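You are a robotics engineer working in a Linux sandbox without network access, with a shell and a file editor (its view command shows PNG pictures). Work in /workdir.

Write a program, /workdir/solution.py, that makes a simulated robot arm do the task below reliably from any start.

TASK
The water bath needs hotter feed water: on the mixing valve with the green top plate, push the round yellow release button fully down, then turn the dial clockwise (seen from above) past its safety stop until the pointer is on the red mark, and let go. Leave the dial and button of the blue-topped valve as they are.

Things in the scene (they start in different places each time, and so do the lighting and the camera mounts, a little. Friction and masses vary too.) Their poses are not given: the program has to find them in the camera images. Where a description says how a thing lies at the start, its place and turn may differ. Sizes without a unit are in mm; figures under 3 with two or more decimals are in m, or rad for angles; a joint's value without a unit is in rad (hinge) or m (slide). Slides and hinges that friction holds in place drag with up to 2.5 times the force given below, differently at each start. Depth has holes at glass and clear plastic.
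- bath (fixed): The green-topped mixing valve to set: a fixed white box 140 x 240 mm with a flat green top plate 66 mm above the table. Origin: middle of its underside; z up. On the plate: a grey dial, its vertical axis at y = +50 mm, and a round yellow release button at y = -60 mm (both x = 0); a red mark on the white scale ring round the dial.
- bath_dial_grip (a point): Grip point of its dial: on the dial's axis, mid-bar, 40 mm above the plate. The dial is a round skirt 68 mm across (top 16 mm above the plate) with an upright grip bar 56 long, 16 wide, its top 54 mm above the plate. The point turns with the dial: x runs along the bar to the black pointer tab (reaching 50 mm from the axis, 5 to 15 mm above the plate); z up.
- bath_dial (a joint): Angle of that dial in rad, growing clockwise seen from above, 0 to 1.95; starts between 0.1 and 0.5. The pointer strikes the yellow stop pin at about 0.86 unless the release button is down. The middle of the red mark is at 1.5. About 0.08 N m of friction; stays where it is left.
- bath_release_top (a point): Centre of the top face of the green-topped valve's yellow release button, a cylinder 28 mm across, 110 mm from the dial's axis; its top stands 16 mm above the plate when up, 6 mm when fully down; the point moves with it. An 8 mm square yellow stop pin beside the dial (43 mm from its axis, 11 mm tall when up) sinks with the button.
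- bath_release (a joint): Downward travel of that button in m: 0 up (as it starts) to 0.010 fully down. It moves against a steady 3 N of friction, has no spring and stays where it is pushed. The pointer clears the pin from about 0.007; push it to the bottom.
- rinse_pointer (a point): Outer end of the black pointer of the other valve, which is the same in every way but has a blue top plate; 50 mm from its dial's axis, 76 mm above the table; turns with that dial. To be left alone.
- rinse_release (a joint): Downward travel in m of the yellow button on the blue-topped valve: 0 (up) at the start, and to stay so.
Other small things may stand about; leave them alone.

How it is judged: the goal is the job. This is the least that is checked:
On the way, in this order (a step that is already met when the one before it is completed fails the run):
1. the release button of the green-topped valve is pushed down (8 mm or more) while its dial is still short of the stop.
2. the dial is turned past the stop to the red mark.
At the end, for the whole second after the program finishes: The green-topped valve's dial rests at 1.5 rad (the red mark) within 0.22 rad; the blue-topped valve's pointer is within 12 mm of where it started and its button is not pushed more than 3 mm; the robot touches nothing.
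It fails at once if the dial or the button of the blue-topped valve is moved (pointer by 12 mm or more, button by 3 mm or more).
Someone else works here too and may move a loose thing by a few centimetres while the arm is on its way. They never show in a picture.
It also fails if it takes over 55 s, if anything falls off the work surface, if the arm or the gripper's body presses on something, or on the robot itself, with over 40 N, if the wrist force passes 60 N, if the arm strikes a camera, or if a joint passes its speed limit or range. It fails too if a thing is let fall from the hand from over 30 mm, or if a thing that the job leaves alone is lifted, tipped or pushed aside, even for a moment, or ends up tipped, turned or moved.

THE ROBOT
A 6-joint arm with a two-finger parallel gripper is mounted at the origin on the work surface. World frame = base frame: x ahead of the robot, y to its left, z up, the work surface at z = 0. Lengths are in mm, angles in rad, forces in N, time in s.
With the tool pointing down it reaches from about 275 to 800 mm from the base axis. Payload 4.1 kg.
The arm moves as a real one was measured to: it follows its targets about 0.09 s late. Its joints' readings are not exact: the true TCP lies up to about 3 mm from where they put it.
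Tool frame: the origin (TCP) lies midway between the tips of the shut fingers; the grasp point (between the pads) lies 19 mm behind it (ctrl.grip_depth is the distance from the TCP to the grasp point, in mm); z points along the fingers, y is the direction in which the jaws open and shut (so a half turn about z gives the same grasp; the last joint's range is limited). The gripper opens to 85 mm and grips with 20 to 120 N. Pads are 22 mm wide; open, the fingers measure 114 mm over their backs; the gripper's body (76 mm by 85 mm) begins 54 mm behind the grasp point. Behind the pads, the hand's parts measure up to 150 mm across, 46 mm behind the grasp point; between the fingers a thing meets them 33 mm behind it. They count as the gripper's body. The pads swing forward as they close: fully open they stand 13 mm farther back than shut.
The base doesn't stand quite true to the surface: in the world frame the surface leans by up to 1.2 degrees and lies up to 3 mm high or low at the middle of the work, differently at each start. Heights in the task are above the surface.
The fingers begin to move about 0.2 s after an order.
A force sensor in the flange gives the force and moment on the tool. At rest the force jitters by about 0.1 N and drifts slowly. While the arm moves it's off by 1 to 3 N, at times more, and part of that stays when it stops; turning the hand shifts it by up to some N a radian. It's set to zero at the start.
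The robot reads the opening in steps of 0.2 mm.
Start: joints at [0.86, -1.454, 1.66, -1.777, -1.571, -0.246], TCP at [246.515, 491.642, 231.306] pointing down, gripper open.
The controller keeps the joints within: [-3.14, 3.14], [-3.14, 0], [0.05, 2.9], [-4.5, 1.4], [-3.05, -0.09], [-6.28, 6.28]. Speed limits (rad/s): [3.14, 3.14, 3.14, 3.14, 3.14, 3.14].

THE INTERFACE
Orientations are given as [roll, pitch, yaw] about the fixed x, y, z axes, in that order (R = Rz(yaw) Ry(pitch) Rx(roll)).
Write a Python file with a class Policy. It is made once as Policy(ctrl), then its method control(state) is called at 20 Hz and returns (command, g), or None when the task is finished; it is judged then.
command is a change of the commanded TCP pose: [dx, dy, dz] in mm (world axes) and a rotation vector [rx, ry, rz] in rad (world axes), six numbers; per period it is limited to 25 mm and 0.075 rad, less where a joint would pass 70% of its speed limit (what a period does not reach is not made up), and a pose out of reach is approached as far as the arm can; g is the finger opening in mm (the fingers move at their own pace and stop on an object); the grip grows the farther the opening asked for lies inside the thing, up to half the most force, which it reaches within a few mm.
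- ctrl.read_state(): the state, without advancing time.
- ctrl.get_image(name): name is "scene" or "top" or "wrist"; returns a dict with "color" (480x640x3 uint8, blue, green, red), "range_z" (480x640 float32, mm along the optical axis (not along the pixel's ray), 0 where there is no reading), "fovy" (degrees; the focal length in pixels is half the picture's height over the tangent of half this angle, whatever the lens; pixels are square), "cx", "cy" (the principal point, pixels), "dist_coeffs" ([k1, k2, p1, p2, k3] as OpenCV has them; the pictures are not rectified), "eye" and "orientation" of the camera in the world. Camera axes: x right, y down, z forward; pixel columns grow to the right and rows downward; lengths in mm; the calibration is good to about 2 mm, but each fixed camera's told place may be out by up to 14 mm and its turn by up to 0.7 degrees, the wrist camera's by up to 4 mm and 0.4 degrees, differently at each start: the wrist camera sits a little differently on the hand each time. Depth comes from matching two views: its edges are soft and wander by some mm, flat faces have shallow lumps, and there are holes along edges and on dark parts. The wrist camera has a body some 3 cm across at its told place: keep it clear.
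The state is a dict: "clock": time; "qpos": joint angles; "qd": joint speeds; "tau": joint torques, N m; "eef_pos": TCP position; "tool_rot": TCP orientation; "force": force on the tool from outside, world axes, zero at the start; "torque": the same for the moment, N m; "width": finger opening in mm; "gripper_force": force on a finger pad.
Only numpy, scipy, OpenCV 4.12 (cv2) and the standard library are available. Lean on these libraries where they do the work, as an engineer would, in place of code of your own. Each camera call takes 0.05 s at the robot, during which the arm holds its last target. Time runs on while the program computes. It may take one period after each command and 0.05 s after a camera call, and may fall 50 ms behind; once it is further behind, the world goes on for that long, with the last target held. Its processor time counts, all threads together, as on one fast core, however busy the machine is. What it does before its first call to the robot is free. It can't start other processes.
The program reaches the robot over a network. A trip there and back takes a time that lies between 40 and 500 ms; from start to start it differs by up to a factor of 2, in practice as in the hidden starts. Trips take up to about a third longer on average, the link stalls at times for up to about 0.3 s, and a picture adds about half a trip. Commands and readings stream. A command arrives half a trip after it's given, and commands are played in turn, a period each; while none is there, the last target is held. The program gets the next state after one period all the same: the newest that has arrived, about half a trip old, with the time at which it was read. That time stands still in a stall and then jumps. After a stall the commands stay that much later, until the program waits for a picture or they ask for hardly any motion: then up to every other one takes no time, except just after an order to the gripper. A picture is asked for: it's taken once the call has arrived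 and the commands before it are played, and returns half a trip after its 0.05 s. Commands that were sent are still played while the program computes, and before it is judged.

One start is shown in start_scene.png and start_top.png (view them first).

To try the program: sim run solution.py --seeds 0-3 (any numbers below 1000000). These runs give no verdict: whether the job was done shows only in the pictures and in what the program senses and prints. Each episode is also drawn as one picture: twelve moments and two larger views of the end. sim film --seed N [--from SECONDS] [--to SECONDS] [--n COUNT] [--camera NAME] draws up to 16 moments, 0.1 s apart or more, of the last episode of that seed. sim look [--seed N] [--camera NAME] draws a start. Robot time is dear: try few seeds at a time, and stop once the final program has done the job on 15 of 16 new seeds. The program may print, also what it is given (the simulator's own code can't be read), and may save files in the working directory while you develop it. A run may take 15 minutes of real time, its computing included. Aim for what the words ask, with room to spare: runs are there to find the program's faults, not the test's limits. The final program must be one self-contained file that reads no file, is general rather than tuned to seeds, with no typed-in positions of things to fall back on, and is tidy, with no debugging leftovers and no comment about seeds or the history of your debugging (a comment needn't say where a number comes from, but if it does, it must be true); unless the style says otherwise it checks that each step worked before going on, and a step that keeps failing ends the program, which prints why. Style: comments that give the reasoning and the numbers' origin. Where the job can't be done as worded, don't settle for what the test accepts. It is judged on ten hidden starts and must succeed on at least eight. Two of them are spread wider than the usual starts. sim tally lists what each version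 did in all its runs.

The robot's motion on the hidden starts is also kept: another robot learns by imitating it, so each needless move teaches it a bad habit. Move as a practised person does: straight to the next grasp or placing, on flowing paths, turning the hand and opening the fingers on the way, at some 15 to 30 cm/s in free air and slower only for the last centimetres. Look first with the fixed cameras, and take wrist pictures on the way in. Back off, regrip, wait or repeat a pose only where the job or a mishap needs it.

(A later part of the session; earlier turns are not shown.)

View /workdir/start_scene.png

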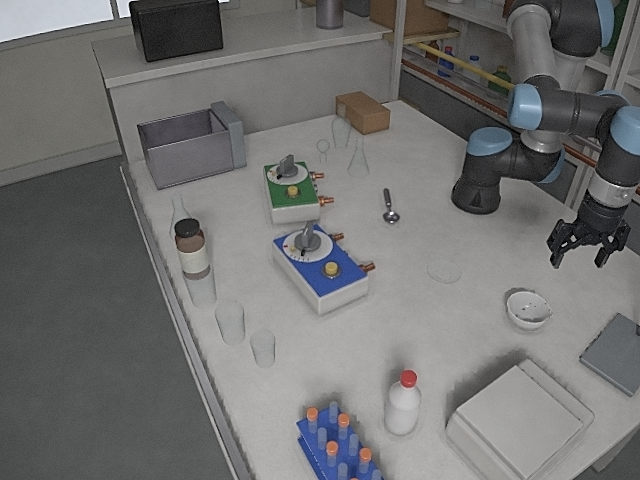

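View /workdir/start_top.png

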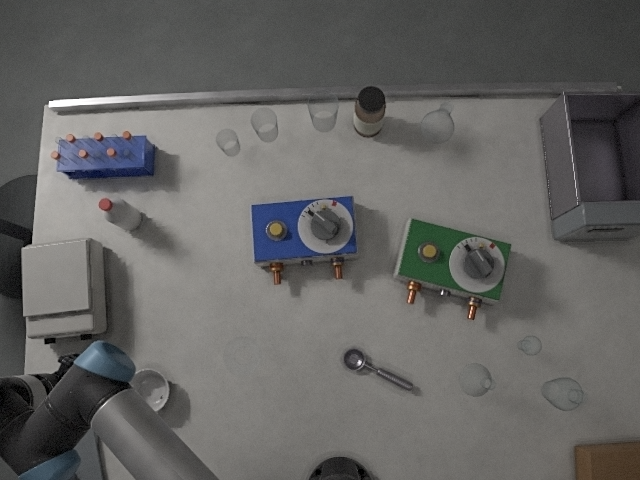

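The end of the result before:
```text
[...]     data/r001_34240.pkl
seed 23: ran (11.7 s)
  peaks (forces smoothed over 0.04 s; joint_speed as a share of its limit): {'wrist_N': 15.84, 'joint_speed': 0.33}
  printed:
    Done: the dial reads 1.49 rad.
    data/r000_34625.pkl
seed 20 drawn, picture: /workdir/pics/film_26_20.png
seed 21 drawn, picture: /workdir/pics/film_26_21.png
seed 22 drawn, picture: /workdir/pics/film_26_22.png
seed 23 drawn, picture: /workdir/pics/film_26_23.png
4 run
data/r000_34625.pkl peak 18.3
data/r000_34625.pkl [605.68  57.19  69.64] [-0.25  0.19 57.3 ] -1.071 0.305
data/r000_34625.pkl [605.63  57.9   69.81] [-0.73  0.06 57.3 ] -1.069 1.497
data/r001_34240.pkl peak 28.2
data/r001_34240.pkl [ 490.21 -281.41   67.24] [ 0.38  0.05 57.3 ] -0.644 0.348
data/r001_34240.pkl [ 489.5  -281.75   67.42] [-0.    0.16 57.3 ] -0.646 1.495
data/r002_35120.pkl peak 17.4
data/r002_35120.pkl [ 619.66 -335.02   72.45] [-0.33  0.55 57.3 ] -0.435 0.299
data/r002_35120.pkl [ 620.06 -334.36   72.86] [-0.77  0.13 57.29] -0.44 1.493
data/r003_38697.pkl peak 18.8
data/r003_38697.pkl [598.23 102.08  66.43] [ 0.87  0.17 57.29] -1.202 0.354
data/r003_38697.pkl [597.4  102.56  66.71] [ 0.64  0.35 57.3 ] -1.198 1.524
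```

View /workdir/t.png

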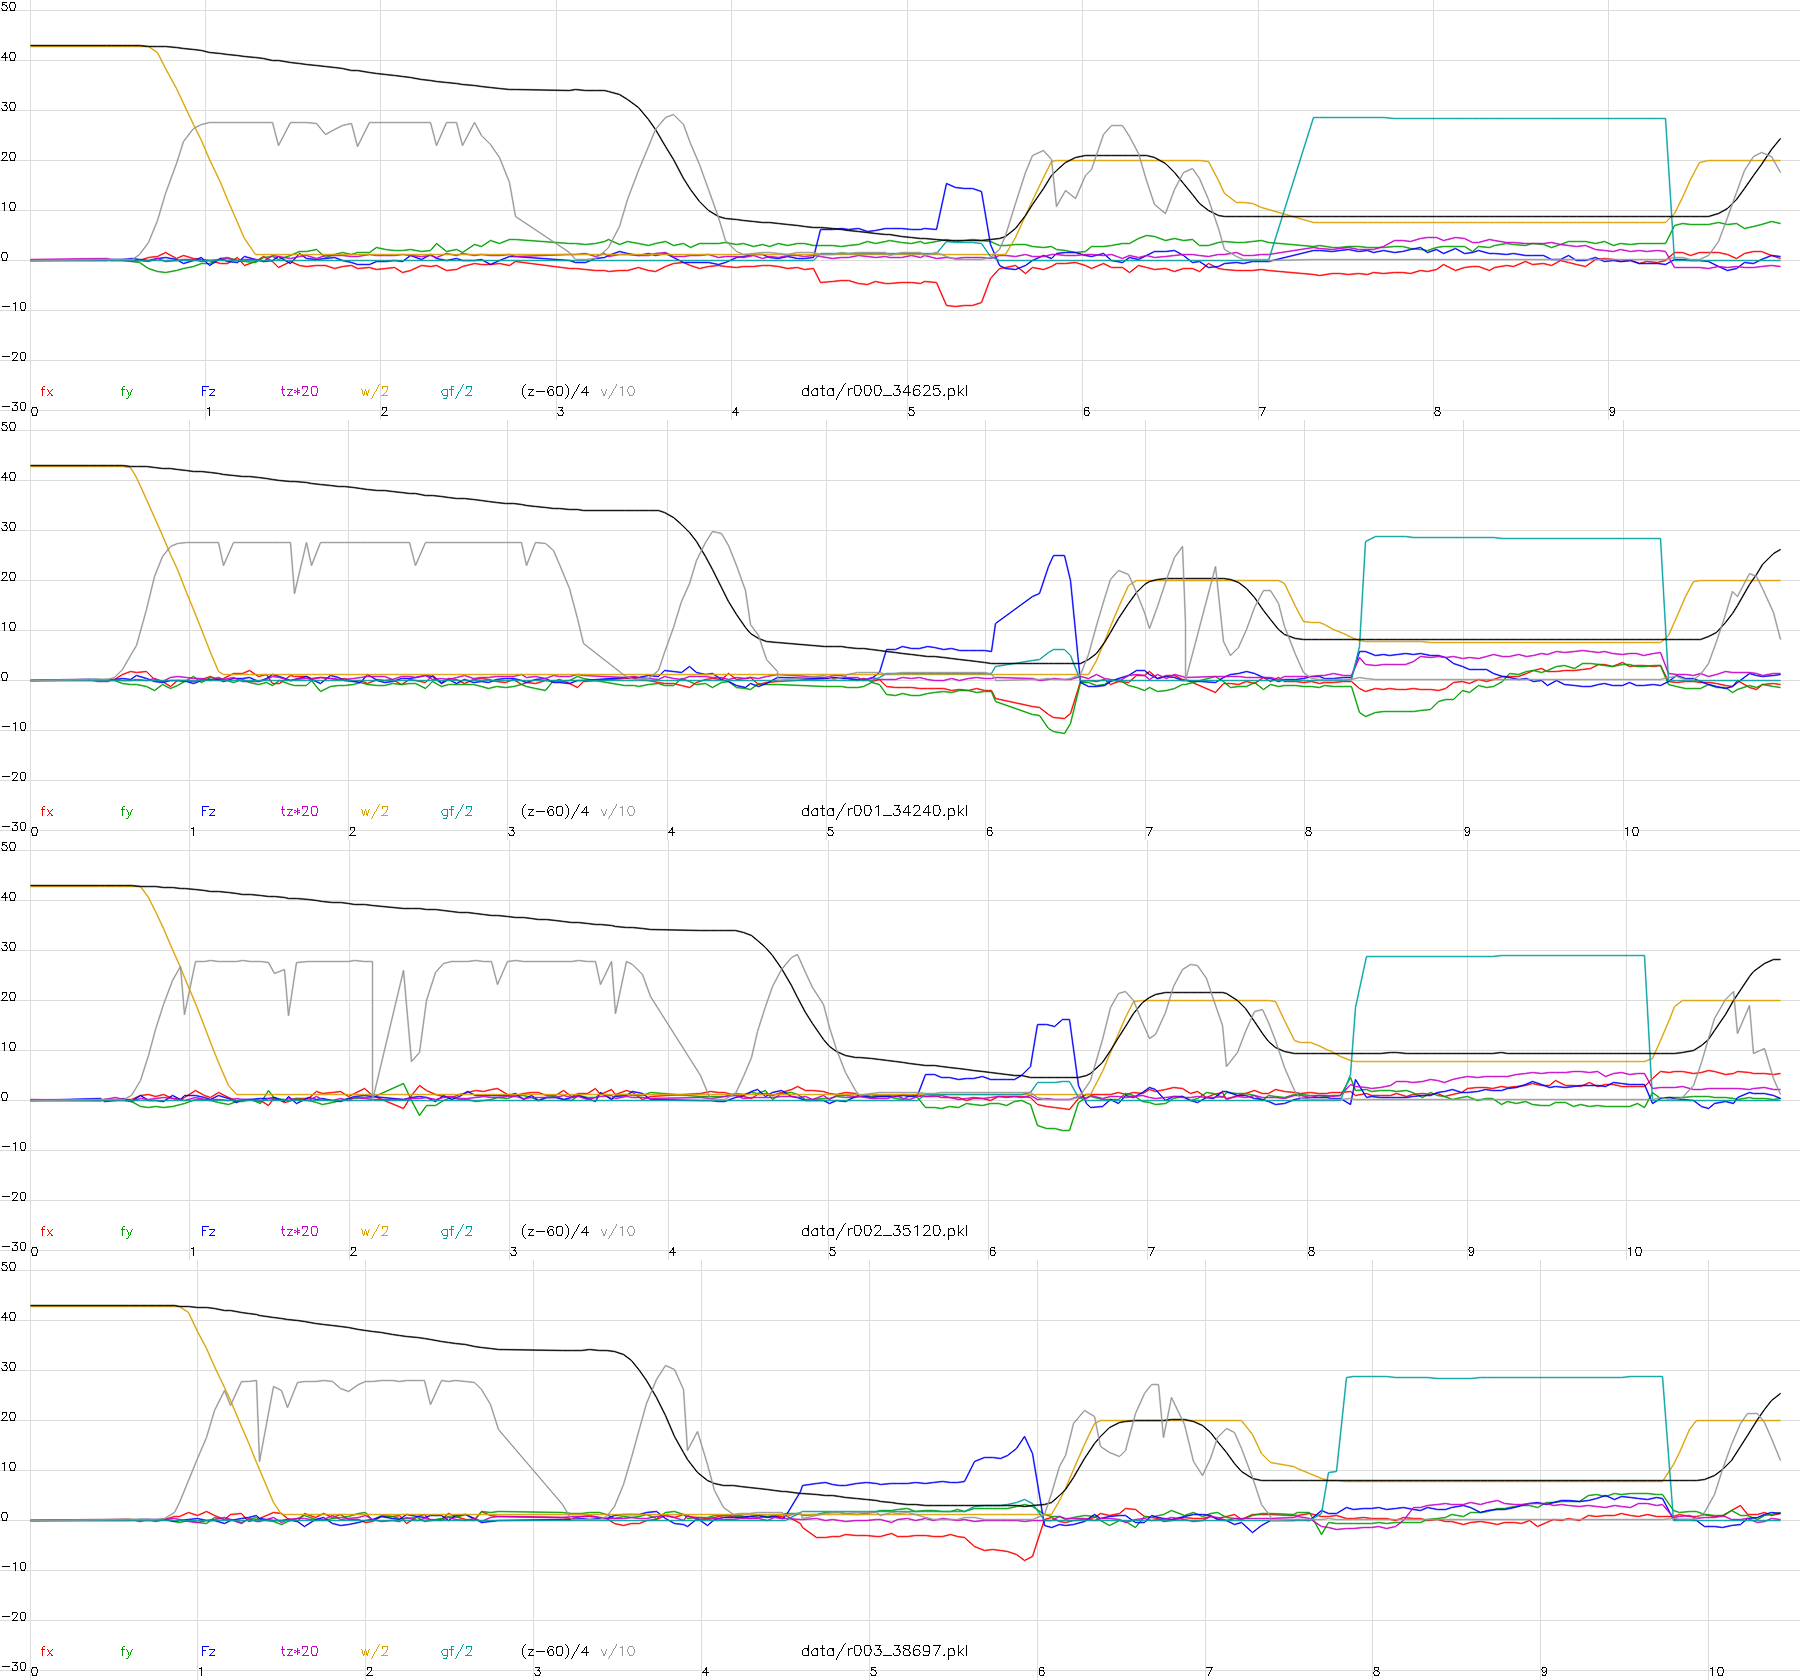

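```bash
cd /workdir; mv data/r*.pkl old/; cat solution.py > dbg.py; cat >> dbg.py <<'E'

_Q=Policy
class Policy(_Q):
    skip=True
    def press_button(s,v,a):
        if s.skip: s.skip=False; return
        yield from _Q.press_button(s,v,a)
E
cat dbg_tail.py >> dbg.py; sim run dbg.py --seeds 24-24; python3 pl.py data/r*.pkl; cat solution.py; awk 'length>100' solution.py
```

View /workdir/t.png

```text
seed 24: ran (15.53 s)
  peaks (forces smoothed over 0.04 s; joint_speed as a share of its limit): {'wrist_N': 23.82, 'joint_speed': 0.35}
  printed:
    Try 1: the dial is jammed.
    Done: the dial reads 1.49 rad.
    data/r000_33637.pkl
seed 24 drawn, picture: /workdir/pics/film_27_24.png
1 run
data/r000_33637.pkl peak 25.4
data/r000_33637.pkl [ 525.31 -304.1    61.39] [-0.5  -1.3  57.28] -0.337 0.422
data/r000_33637.pkl [ 525.3  -304.37   62.1 ] [-0.82 -1.44 57.28] -0.338 0.88
data/r000_33637.pkl [ 525.48 -304.45   62.14] [-1.07 -1.4  57.27] -0.336 1.491
"""Set the green-topped mixing valve: push its release button, then turn its dial to the red mark.

A fixed camera finds the valve roughly and one wrist picture on the way in finds it exactly.
The shut fingertips push the button until the force sensor feels its bottom; the hand then hops
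over to the dial's bar, turns it, lets go, and checks the pointer in a last wrist picture.
Lengths are in mm, angles in rad, forces in N, time in s.
"""
from dataclasses import dataclass

import cv2
import numpy as np
from scipy import interpolate, ndimage, optimize
from scipy.spatial.transform import Rotation

PERIOD = 0.05
UP = np.array([0.0, 0.0, 1.0])

# The valve, from the task. Heights other than the plate's own are above the plate.
PLATE_HEIGHT = 66.0
CENTRE_TO_DIAL = 50.0
BUTTON_TO_DIAL = 110.0
BUTTON_UP, BUTTON_DOWN = 16.0, 6.0
BAR_WIDTH, BAR_TOP = 16.0, 54.0
MARK_ANGLE = 1.5            # the dial's angle when it points at the red mark
STOP_ANGLE = 0.86

# The valve, measured in wrist pictures.
PLATE_SIZE = np.array([128.0, 228.0])
RING_RADIUS = 63.0          # outer edge of the white scale ring
MARK_RADIUS = 56.0
MARK_FROM_AXIS = 1.13       # the mark lies this far anticlockwise of the line from button to dial

# The wrist camera's steady error about its own y axis: the value that makes pictures of the dial
# from two turns and heights of the hand agree. It is worth about 1 mm at the dial.
WRIST_CAMERA_TILT = -0.008

# OpenCV hue ranges of the paints; red's wraps round.
HUES = {"green": (45, 88), "yellow": (15, 36), "red": (168, 10)}

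# Finger openings.
SHUT = 2.0                  # one blunt tip for the button, without squeezing pad on pad
OPEN = 40.0                 # 12 mm of room on each side of the bar
NEAR = 23.0                 # 3.5 mm on each side, once the fingers are astride the bar
GRIP = BAR_WIDTH - 2        # measured to give nearly the full 60 N

# Heights of the fingertips above the plate.
GRIP_HEIGHT = 25.0          # 9 mm over the skirt, with 29 mm of pad on the bar
HOP_HEIGHT = BAR_TOP + 20
CHECK_HEIGHT = 100.0        # the whole bar shows beyond the fingertips
LOOK_HEIGHT = 130.0         # the way in passes over the bottles, measured at up to 170 mm tall

SPEED, ACCELERATION = 280.0, 800.0
TURN_SPEED, TURN_ACCELERATION = 1.1, 3.0    # the controller allows 1.5 rad/s
PRESS_SPEED = 15.0
CLOSING_SPEED = 30.0        # for the last millimetres, so that the first pad to land doesn't knock

# Against the button the arm was measured to give about 1 mm per 15 N, so PUSH makes some 20 N.
PUSH = 1.5
BOTTOM_FORCE = 11.0         # the button's friction is at most 2.5 x 3 N
JAM_TORQUE = 0.8            # N m; the dial's friction is at most 2.5 x 0.08
# mm/s per N of side load. The grip was measured at up to 10 N/mm sideways, so a load fades
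# over 1.4 s or more: slowly enough to be stable with readings that are a second old.
GIVE = 0.07

ON_MARK = 0.08              # the mark is about 11 mm wide, or 0.1 rad to each side
TRIES = 3


class StepFailed(Exception):
    """A step did not work; the message says why."""


def bearing(vector):
    return np.arctan2(vector[1], vector[0])


def heading(angle):
    return np.array([np.cos(angle), np.sin(angle), 0.0])


# ---------------------------------------------------------------------------------------- seeing

class Picture:
    """A colour and depth picture with the geometry of its camera."""

    def __init__(self, shot, mount=np.zeros(6)):
        """`mount` corrects the told pose: a shift and a rotation vector, both in camera axes."""
        self.bgr, self.depth = shot["color"], shot["range_z"]
        f = self.depth.shape[0] / 2 / np.tan(np.radians(shot["fovy"]) / 2)
        self.K = np.array([[f, 0, shot["cx"]], [0, f, shot["cy"]], [0, 0, 1]])
        self.dist = np.asarray(shot["dist_coeffs"], float)
        told = Rotation.from_euler("xyz", shot["orientation"])
        self.eye = shot["eye"] + told.apply(mount[:3])
        self.R = (told * Rotation.from_rotvec(mount[3:])).as_matrix()
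        smooth = cv2.GaussianBlur(self.bgr, (3, 3), 0)
        self.hue, self.sat, self.val = cv2.split(cv2.cvtColor(smooth, cv2.COLOR_BGR2HSV))

    def mask(self, colour):
        """Pixels that have the paint's hue and nearly half its strength or more.

        Strength is chroma, not saturation: glare adds white, which leaves the chroma alone.
        """
        low, high = HUES[colour]
        in_hue = (self.hue.astype(np.int16) - low) % 180 <= (high - low) % 180
        chroma = self.sat * (self.val / np.float32(255))
        # The palest paint, the green in the wrist camera, was measured at a saturation of 80.
        # Near-black pixels have no hue, only noise.
        surely = in_hue & (self.sat > 50) & (self.val > 50)
        level = np.median(chroma[surely]) if surely.any() else np.inf
        return (in_hue & (chroma > 0.45 * level)).astype(np.uint8)

    def rays(self, uv):
        """World directions of pixels, scaled to unit depth."""
        if not len(uv):
            return np.empty((0, 3))
        xy = cv2.undistortPoints(uv.astype(float).reshape(-1, 1, 2), self.K, self.dist)[:, 0]
        return np.c_[xy, np.ones(len(xy))] @ self.R.T

    def points(self, uv):
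        """World points of those pixels that have a depth."""
        z = self.depth[uv[:, 1], uv[:, 0]]
        return (self.eye + self.rays(uv) * z[:, None])[z > 0]

    def on_plane(self, uv, point, normal):
        """Where the pixels' rays meet a plane: unlike depth, this stays sharp at edges."""
        rays = self.rays(uv)
        return self.eye + rays * ((point - self.eye) @ normal / (rays @ normal))[:, None]

    def project(self, points):
        local = (points - self.eye) @ self.R
        return cv2.projectPoints(local, np.zeros(3), np.zeros(3), self.K, self.dist)[0][:, 0]


def pixels(mask):
    found = cv2.findNonZero(mask)
    return np.empty((0, 2), int) if found is None else found[:, 0]


def pad_outline(width):
    """Points on four silhouette edges of each open pad in the tool frame: [pad, edge, point, xyz].

    Open pads stand 13 mm back (from the task). Their half width of 10.2 at the rounded tip and
    their thickness of 7.5 were fitted to wrist pictures.
    """
    x, z, pads = 10.2, -13.0, []
    for side in (-1, 1):
        inner, outer = side * width / 2, side * (width / 2 + 7.5)
        edges = [((x, inner + 2 * side, z), (x, outer - side, z)),
                 ((7, inner, z), (-7, inner, z)),
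                 ((-x, inner, z - 4), (-x, inner, z - 16)),
                 ((x, outer, z - 1), (x, outer, z - 7))]
        pads.append([np.linspace(a, b, 8) for a, b in edges])
    return np.array(pads)


def measure_mount(shot, state):
    """How the wrist camera sits off its told pose, from where it sees the open fingers.

    The told place may be 4 mm out, and the stiff arm would load a bar gripped that far off centre
    heavily. The pads' outline is slid over the picture until it lies on dark-to-light edges.
    """
    pic = Picture(shot)
    outline = pad_outline(state["width"])
    world = Rotation.from_euler("xyz", state["tool_rot"]).apply(outline.reshape(-1, 3))
    local = (world + state["eef_pos"] - pic.eye) @ pic.R

    # Only the shift and the roll about the lens are fitted: so close up, a tilt looks like a shift.
    def as_mount(fitted):
        return np.r_[fitted[:3], 0, WRIST_CAMERA_TILT, fitted[3]]

    def project(fitted):
        mount = as_mount(fitted)
        uv, jacobian = cv2.projectPoints(local - mount[:3], -mount[3:], np.zeros(3), pic.K, pic.dist)
        return uv[:, 0], -jacobian[:, 3:6].reshape(-1, 2, 3)

    told, uv_per_mm = project(np.zeros(4))
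    edges = told.reshape(*outline.shape[:3], 2)
    along = edges[:, :, -1] - edges[:, :, 0]
    outward = along[..., ::-1] * [1, -1] / np.linalg.norm(along, axis=-1, keepdims=True)
    off_centre = edges.mean(2) - edges.mean((1, 2))[:, None]
    outward *= np.sign(np.sum(outward * off_centre, -1, keepdims=True))
    outward = np.repeat(outward.reshape(-1, 2), outline.shape[2], axis=0)

    # Gradients of the logarithm hardly depend on the lighting.
    grey = np.log(cv2.cvtColor(pic.bgr, cv2.COLOR_BGR2GRAY) + np.float32(20))
    slope_v, slope_u = np.gradient(cv2.GaussianBlur(grey, (0, 0), 1.2))

    def contrast(uv):
        at = [uv[..., 1], uv[..., 0]]
        rise = (ndimage.map_coordinates(slope_u, at, order=1) * outward[:, 0]
                + ndimage.map_coordinates(slope_v, at, order=1) * outward[:, 1])
        # The root favours many edges that match over a few strong ones.
        return np.sqrt(np.clip(rise, 1e-3, None)).mean(-1)

    shifts = np.mgrid[-7.7:7.8:0.7, -7.7:7.8:0.7, -7:7.1:1.4].reshape(3, -1).T
    best = shifts[contrast(told + np.einsum("pij,sj->spi", uv_per_mm, shifts)).argmax()]
    simplex = np.r_[best, 0] + np.vstack([np.zeros(4), np.diag([0.4, 0.4, 0.8, 0.004])])
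    fit = optimize.minimize(lambda fitted: -contrast(project(fitted)[0]), simplex[0],
                            method="Nelder-Mead", options={"initial_simplex": simplex, "xatol": 0.02})
    if -fit.fun < 0.3:      # good matches were measured at 0.4 to 0.55
        print("The fingers do not show clearly; trusting the wrist camera's told pose.")
        return np.zeros(6)
    return as_mount(fit.x)


def fit_plane(points):
    """A point of, and the upward normal to, the near-level plane through most of the points."""
    middle = points[:, :2].mean(0)
    design = np.c_[points[:, :2] - middle, np.ones(len(points))]
    keep = np.ones(len(points), bool)
    for _ in range(3):
        a, b, z = np.linalg.lstsq(design[keep], points[keep, 2], rcond=None)[0]
        miss = np.abs(design @ [a, b, z] - points[:, 2])
        keep = miss <= 4 * np.median(miss)
    return np.r_[middle, z], np.array([-a, -b, 1]) / np.linalg.norm([a, b, 1])


def onto(xy, point, normal):
    """The point of a plane that lies over xy."""
    return np.r_[xy, point[2] - (xy - point[:2]) @ normal[:2] / normal[2]]


@dataclass
class Plate:
    centre: np.ndarray
    normal: np.ndarray
    axis: np.ndarray        # along the plate, from the button towards the dial
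    rim: np.ndarray         # points on the edges of the green paint


def find_plate(pic):
    """The green rectangle of the right size at the right height."""
    green = cv2.morphologyEx(pic.mask("green"), cv2.MORPH_OPEN, np.ones((2, 2)))
    contours = cv2.findContours(green, cv2.RETR_LIST, cv2.CHAIN_APPROX_NONE)[0]
    contours = sorted(contours, key=cv2.contourArea, reverse=True)
    core = cv2.erode(green, np.ones((5, 5)))
    for main in contours[:4]:
        uv = pixels(core & cv2.drawContours(np.zeros_like(green), [main], 0, 1, cv2.FILLED))
        cloud = pic.points(uv[::1 + len(uv) // 3000])
        if len(cloud) < 50 or abs(np.median(cloud[:, 2]) - PLATE_HEIGHT) > 45:
            continue
        point, normal = fit_plane(cloud)
        # The ring is as wide as the plate and cuts off its two far corners, which lie up to
        # 190 mm from the middle of the main piece. Specks of under 40 mm2 are noise, and green
        # high above the plate is its reflection in the fingers.
        pieces = []
        for contour in contours[:12]:
            piece = pic.on_plane(contour[:, 0], point, normal)
            heights = (pic.points(contour[:, 0]) - point) @ normal
            if (np.linalg.norm(piece - point, axis=1).max() < 200
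                    and cv2.contourArea(piece[:, :2].astype(np.float32)) > 40
                    and np.sum(heights < 40) > len(heights) / 2):
                pieces.append(piece)
        if not pieces:
            continue
        rim = np.vstack(pieces)
        corners = cv2.boxPoints(cv2.minAreaRect(rim[:, :2].astype(np.float32))).astype(float)
        sides = sorted(np.diff(corners[:3], axis=0), key=np.linalg.norm)
        if np.abs(np.linalg.norm(sides, axis=1) / PLATE_SIZE - 1).max() > 0.15:
            continue
        centre = onto(corners.mean(0), point, normal)
        axis = onto(centre[:2] + sides[1], point, normal) - centre
        # Most of the green lies at the button's end.
        axis *= np.sign(axis @ (centre - point)) / np.linalg.norm(axis)
        return Plate(centre, normal, axis, rim)
    raise StepFailed("the green plate is not in view")


@dataclass
class Valve:
    dial: np.ndarray        # where the dial's axis meets the plate
    button: np.ndarray      # where the button's axis meets the plate
    normal: np.ndarray
    mark: float             # world bearing of the red mark from the dial

    def pointer_bearing(self, dial_angle):
        return self.mark + MARK_ANGLE - dial_angle


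def find_valve(pic):
    """The valve's exact pose from a wrist picture, with its parts checked against each other."""
    plate = find_plate(pic)
    # The edge of the white ring gives the dial's axis; the plate's own edges are left out.
    guess = plate.centre + CENTRE_TO_DIAL * plate.axis
    offset = plate.rim - guess
    arc = plate.rim[(np.abs(np.linalg.norm(offset, axis=1) - RING_RADIUS) < 10)
                    & (offset @ plate.axis < RING_RADIUS - 5)
                    & (np.abs(offset @ np.cross(UP, plate.axis)) < RING_RADIUS - 5), :2]
    if len(arc) < 100:
        raise StepFailed("the scale ring is not in view")
    circle = optimize.least_squares(lambda c: np.linalg.norm(arc - c[:2], axis=1) - c[2],
                                    np.r_[guess[:2], RING_RADIUS], loss="cauchy", f_scale=0.5).x
    if abs(circle[2] - RING_RADIUS) > 3:
        raise StepFailed("the scale ring has the wrong size")
    dial = onto(circle[:2], plate.centre, plate.normal)
    button = dial - BUTTON_TO_DIAL * plate.axis

    yellow = pic.on_plane(pixels(pic.mask("yellow")), button + BUTTON_UP * plate.normal, plate.normal)
    if np.sum(np.linalg.norm((yellow - button)[:, :2], axis=1) < 12) < 300:
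        raise StepFailed("the yellow button is not where the plate puts it")

    mark = bearing(plate.axis) + MARK_FROM_AXIS
    red = pic.on_plane(pixels(pic.mask("red")), dial, plate.normal) - dial
    red = red[np.linalg.norm(red - MARK_RADIUS * heading(mark), axis=1) < 14]
    if len(red) < 30:
        raise StepFailed("the red mark is not where the plate puts it")
    return Valve(dial, button, plate.normal, bearing(red.mean(0)))


def read_dial(pic, valve):
    """The dial's angle, from the long axis of its bar's top.

    Height picks the bar out whatever the light; the black pointer merges with its own shadow.
    """
    top = valve.dial + BAR_TOP * valve.normal
    box = pic.project(top + np.array([[x, y, 0] for x in (-36, 36) for y in (-36, 36)]))
    near = cv2.fillConvexPoly(np.zeros(pic.depth.shape, np.uint8),
                              cv2.convexHull(box.astype(np.int32)), 1)
    uv = pixels(near & (pic.depth > 0))
    uv = uv[np.abs((pic.points(uv) - top) @ valve.normal) < 7]
    flat = (pic.on_plane(uv, top, valve.normal) - top)[:, :2].astype(np.float32)
    flat = flat[np.linalg.norm(flat, axis=1) < 33]
    if len(flat) < 300:
        raise StepFailed("the dial's bar is not in view")
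    variances, axes = np.linalg.eigh(np.cov(flat.T))
    if variances[1] < 6 * variances[0]:     # (56 / 16)^2 = 12 for the whole top
        raise StepFailed("the dial's bar is partly hidden")
    # The bar's two ends look alike, but the dial's range, 0 to 1.95, is less than a half turn.
    return (valve.pointer_bearing(0) - bearing(axes[:, 1]) + 0.6) % np.pi - 0.6


# ---------------------------------------------------------------------------------------- moving

def hand_down(yaw, normal=UP):
    """The tool pointing into a near-level surface, with its x axis (the camera's side) at yaw."""
    return Rotation.from_rotvec(np.cross(UP, normal)) * Rotation.from_euler("xyz", [np.pi, 0, yaw])


def stroke(length, speed, acceleration):
    """The share of a move to make in each period: a smooth ramp up, a cruise, a ramp down."""
    ramp = np.clip(np.sqrt(length / acceleration), PERIOD, speed / acceleration)
    periods = int(np.ceil((max(length / speed, ramp) + ramp) / PERIOD))
    t = (np.arange(periods) + 0.5) * PERIOD
    pace = 1 - np.cos(np.pi * np.minimum(np.minimum(t, t[::-1]) / ramp, 1))
    return pace / pace.sum()


class Policy:
    """Each step of the job is a generator of commands; `control` hands out one per period."""

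    def __init__(self, ctrl):
        self.ctrl = ctrl
        self.state = None
        self.position = self.rotation = self.opening = None     # as last commanded
        self.mount = None
        self.script = self.run()

    def control(self, state):
        self.state = state
        try:
            return next(self.script, None)
        except StepFailed as failure:
            print(f"Stopped: {failure}.")
            return None

    def run(self):
        self.position = np.array(self.state["eef_pos"], float)
        self.rotation = Rotation.from_euler("xyz", self.state["tool_rot"])
        self.opening = self.state["width"]
        plate = self.survey()
        self.mount = measure_mount(self.ctrl.get_image("wrist"), self.state)
        valve, angle = yield from self.approach(plate)

        for attempt in range(1, TRIES + 1):
            try:
                # A dial that is still short of the stop after a try may be held by the pin.
                if angle < STOP_ANGLE + 0.1:
                    yield from self.press_button(valve, angle)
                yield from self.grip_bar(valve, angle)
                yield from self.turn_to_mark(valve)
            except StepFailed as failure:
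                print(f"Try {attempt}: {failure}.")
            yield from self.withdraw(valve)
            angle = yield from self.look(lambda pic: read_dial(pic, valve))
            if abs(angle - MARK_ANGLE) < ON_MARK:
                print(f"Done: the dial reads {angle:.2f} rad.")
                return
        raise StepFailed(f"the dial reads {angle:.2f} rad after {TRIES} tries")

    # The steps of the job.

    def survey(self):
        """The plate as a fixed camera sees it, good to some 25 mm."""
        try:
            return find_plate(Picture(self.ctrl.get_image("top")))
        except StepFailed:
            return find_plate(Picture(self.ctrl.get_image("scene")))

    def approach(self, plate):
        """Come in over the button, shutting the fingers, and measure the valve and its dial."""
        # The hand already takes the turn of a dial in the middle of its starting range, 0.3.
        yaw = bearing(plate.axis) + MARK_FROM_AXIS + MARK_ANGLE - 0.3
        button = plate.centre + (CENTRE_TO_DIAL - BUTTON_TO_DIAL) * plate.axis
        # From here the whole plate shows, clear of the fingers at the foot of the picture.
        view = button + 20 * plate.axis - 35 * heading(yaw)
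        self.opening = SHUT
        yield from self.glide([np.r_[view[:2], PLATE_HEIGHT + LOOK_HEIGHT]], hand_down(yaw))

        def measure(pic):
            valve = find_valve(pic)
            return valve, read_dial(pic, valve)

        return (yield from self.look(measure))

    def press_button(self, valve, angle):
        """Push the button to its bottom with the shut fingertips.

        Readings can be most of a second old, too late to stop on. So the command goes no lower
        than PUSH below where the bottom can be at the highest, which bounds the force whatever
        the delay: the bottom lies a full travel below the last height at which the pads felt
        nothing, and never above the height that the fingers have reached.
        """
        def height(point):
            return (point - valve.button) @ valve.normal

        self.opening = SHUT
        over = [valve.button + h * valve.normal for h in (HOP_HEIGHT, BUTTON_UP + 7)]
        yield from self.glide(over, hand_down(valve.pointer_bearing(angle), valve.normal), overlap=0.8)

        travel = BUTTON_UP - BUTTON_DOWN
        free, touched = np.inf, False
        rest = self.state["force"] @ valve.normal
        for _ in range(round(6 / PERIOD)):
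            reached, load = height(self.state["eef_pos"]), self.state["force"] @ valve.normal
            touched = touched or (self.state["gripper_force"] > 0.5 and reached < BUTTON_UP + 7)
            if not touched:
                free, rest = reached, load
            elif load - rest > BOTTOM_FORCE:
                if free - reached < travel - 1 and reached > BUTTON_DOWN + 2:
                    raise StepFailed("the button stopped short of its bottom")
                return
            if reached < BUTTON_DOWN - 5:
                break
            # Until the touch is reported, allow for a plate 4 mm higher than it was seen.
            bottom = min(reached, free - travel if touched else BUTTON_DOWN + 4)
            drop = np.clip(height(self.position) - (bottom - PUSH), 0, PRESS_SPEED * PERIOD)
            yield self.step(-drop * valve.normal)
        raise StepFailed("the button's bottom was not felt")

    def grip_bar(self, valve, angle):
        """Hop over the bar's top, opening on the way, come down astride it and close."""
        self.opening = OPEN
        path = [valve.dial + h * valve.normal for h in (HOP_HEIGHT, GRIP_HEIGHT)]
        rise = HOP_HEIGHT - (self.position - valve.dial) @ valve.normal
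        if rise > 0:
            path.insert(0, self.position + rise * valve.normal)
        for command in self.glide(path, hand_down(valve.pointer_bearing(angle), valve.normal)):
            yield command
            if np.linalg.norm(self.position - valve.dial) < BAR_TOP:
                self.opening = NEAR
        for _ in range(round(2.5 / PERIOD)):
            self.opening = max(self.opening - CLOSING_SPEED * PERIOD, GRIP)
            if self.state["gripper_force"] > 20 and abs(self.state["width"] - BAR_WIDTH) < 2.5:
                return
            yield self.step()
        raise StepFailed("the fingers did not close on the bar")

    def turn_to_mark(self, valve):
        """Turn the hand about the dial's axis, giving way to any sideways load from the bar."""
        turn = (hand_down(valve.mark, valve.normal) * self.rotation.inv()).as_rotvec()
        rest = self.state["torque"] @ valve.normal
        for share in stroke(np.linalg.norm(turn), TURN_SPEED, TURN_ACCELERATION):
            if abs(self.state["torque"] @ valve.normal - rest) > JAM_TORQUE:
                raise StepFailed("the dial is jammed")
            side_load = self.state["force"] * [1, 1, 0]
            yield self.step(GIVE * PERIOD * side_load, share * turn)

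    def withdraw(self, valve):
        """Let go and rise straight up, then hover over the dial, where the camera sees it."""
        self.opening = OPEN
        yield from self.hold(0.3)   # the fingers start 0.2 s after the order
        rise = CHECK_HEIGHT - (self.position - valve.dial) @ valve.normal
        yield from self.glide([self.position + rise * valve.normal,
                               valve.dial + CHECK_HEIGHT * valve.normal])

    def look(self, measure):
        """Measure something in a wrist picture; if that fails, try again from higher up."""
        for attempt in range(1, TRIES + 1):
            yield from self.hold(0.1)   # the arm runs 0.09 s behind its targets
            try:
                return measure(Picture(self.ctrl.get_image("wrist"), self.mount))
            except StepFailed as failure:
                if attempt == TRIES:
                    raise
                print(f"Looking again: {failure}.")
            yield from self.glide([self.position + 35 * UP])

    # Motion.

    def step(self, shift=np.zeros(3), turn=np.zeros(3)):
        """One period's command; by default, hold still."""
        self.position = self.position + shift
        self.rotation = Rotation.from_rotvec(turn) * self.rotation
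        return np.r_[shift, turn], self.opening

    def hold(self, seconds):
        for _ in range(round(seconds / PERIOD)):
            yield self.step()

    def glide(self, waypoints, rotation=None, overlap=0.45):
        """Flow through waypoints, turning the hand on the way.

        Each leg starts before the last has ended, by `overlap` of the shorter one's time, which
        rounds the corner between them.
        """
        shifts, previous = np.zeros((0, 3)), 0
        for leg in np.diff([self.position, *waypoints], axis=0):
            steps = np.outer(stroke(np.linalg.norm(leg), SPEED, ACCELERATION), leg)
            shared = int(overlap * min(previous, len(steps)))
            shifts = np.vstack([shifts, np.zeros((len(steps) - shared, 3))])
            shifts[-len(steps):] += steps
            previous = len(steps)
        turn = np.zeros(3) if rotation is None else (rotation * self.rotation.inv()).as_rotvec()
        # The turn is spread over the whole path; the path waits for a turn that takes longer.
        shares = stroke(np.linalg.norm(turn), TURN_SPEED, TURN_ACCELERATION)
        phase = np.linspace(0, 1, max(len(shifts), len(shares)) + 1)

        def spread(steps):
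            done = np.vstack([np.zeros(3), np.cumsum(steps, axis=0)])
            along = interpolate.make_interp_spline(np.linspace(0, 1, len(done)), done, k=1)
            return np.diff(along(phase), axis=0)

        for shift, twist in zip(spread(shifts), spread(np.outer(shares, turn))):
            yield self.step(shift, twist)
        uv, jacobian = cv2.projectPoints(local - mount[:3], -mount[3:], np.zeros(3), pic.K, pic.dist)
                            method="Nelder-Mead", options={"initial_simplex": simplex, "xatol": 0.02})
    yellow = pic.on_plane(pixels(pic.mask("yellow")), button + BUTTON_UP * plate.normal, plate.normal)
        yield from self.glide(over, hand_down(valve.pointer_bearing(angle), valve.normal), overlap=0.8)
```

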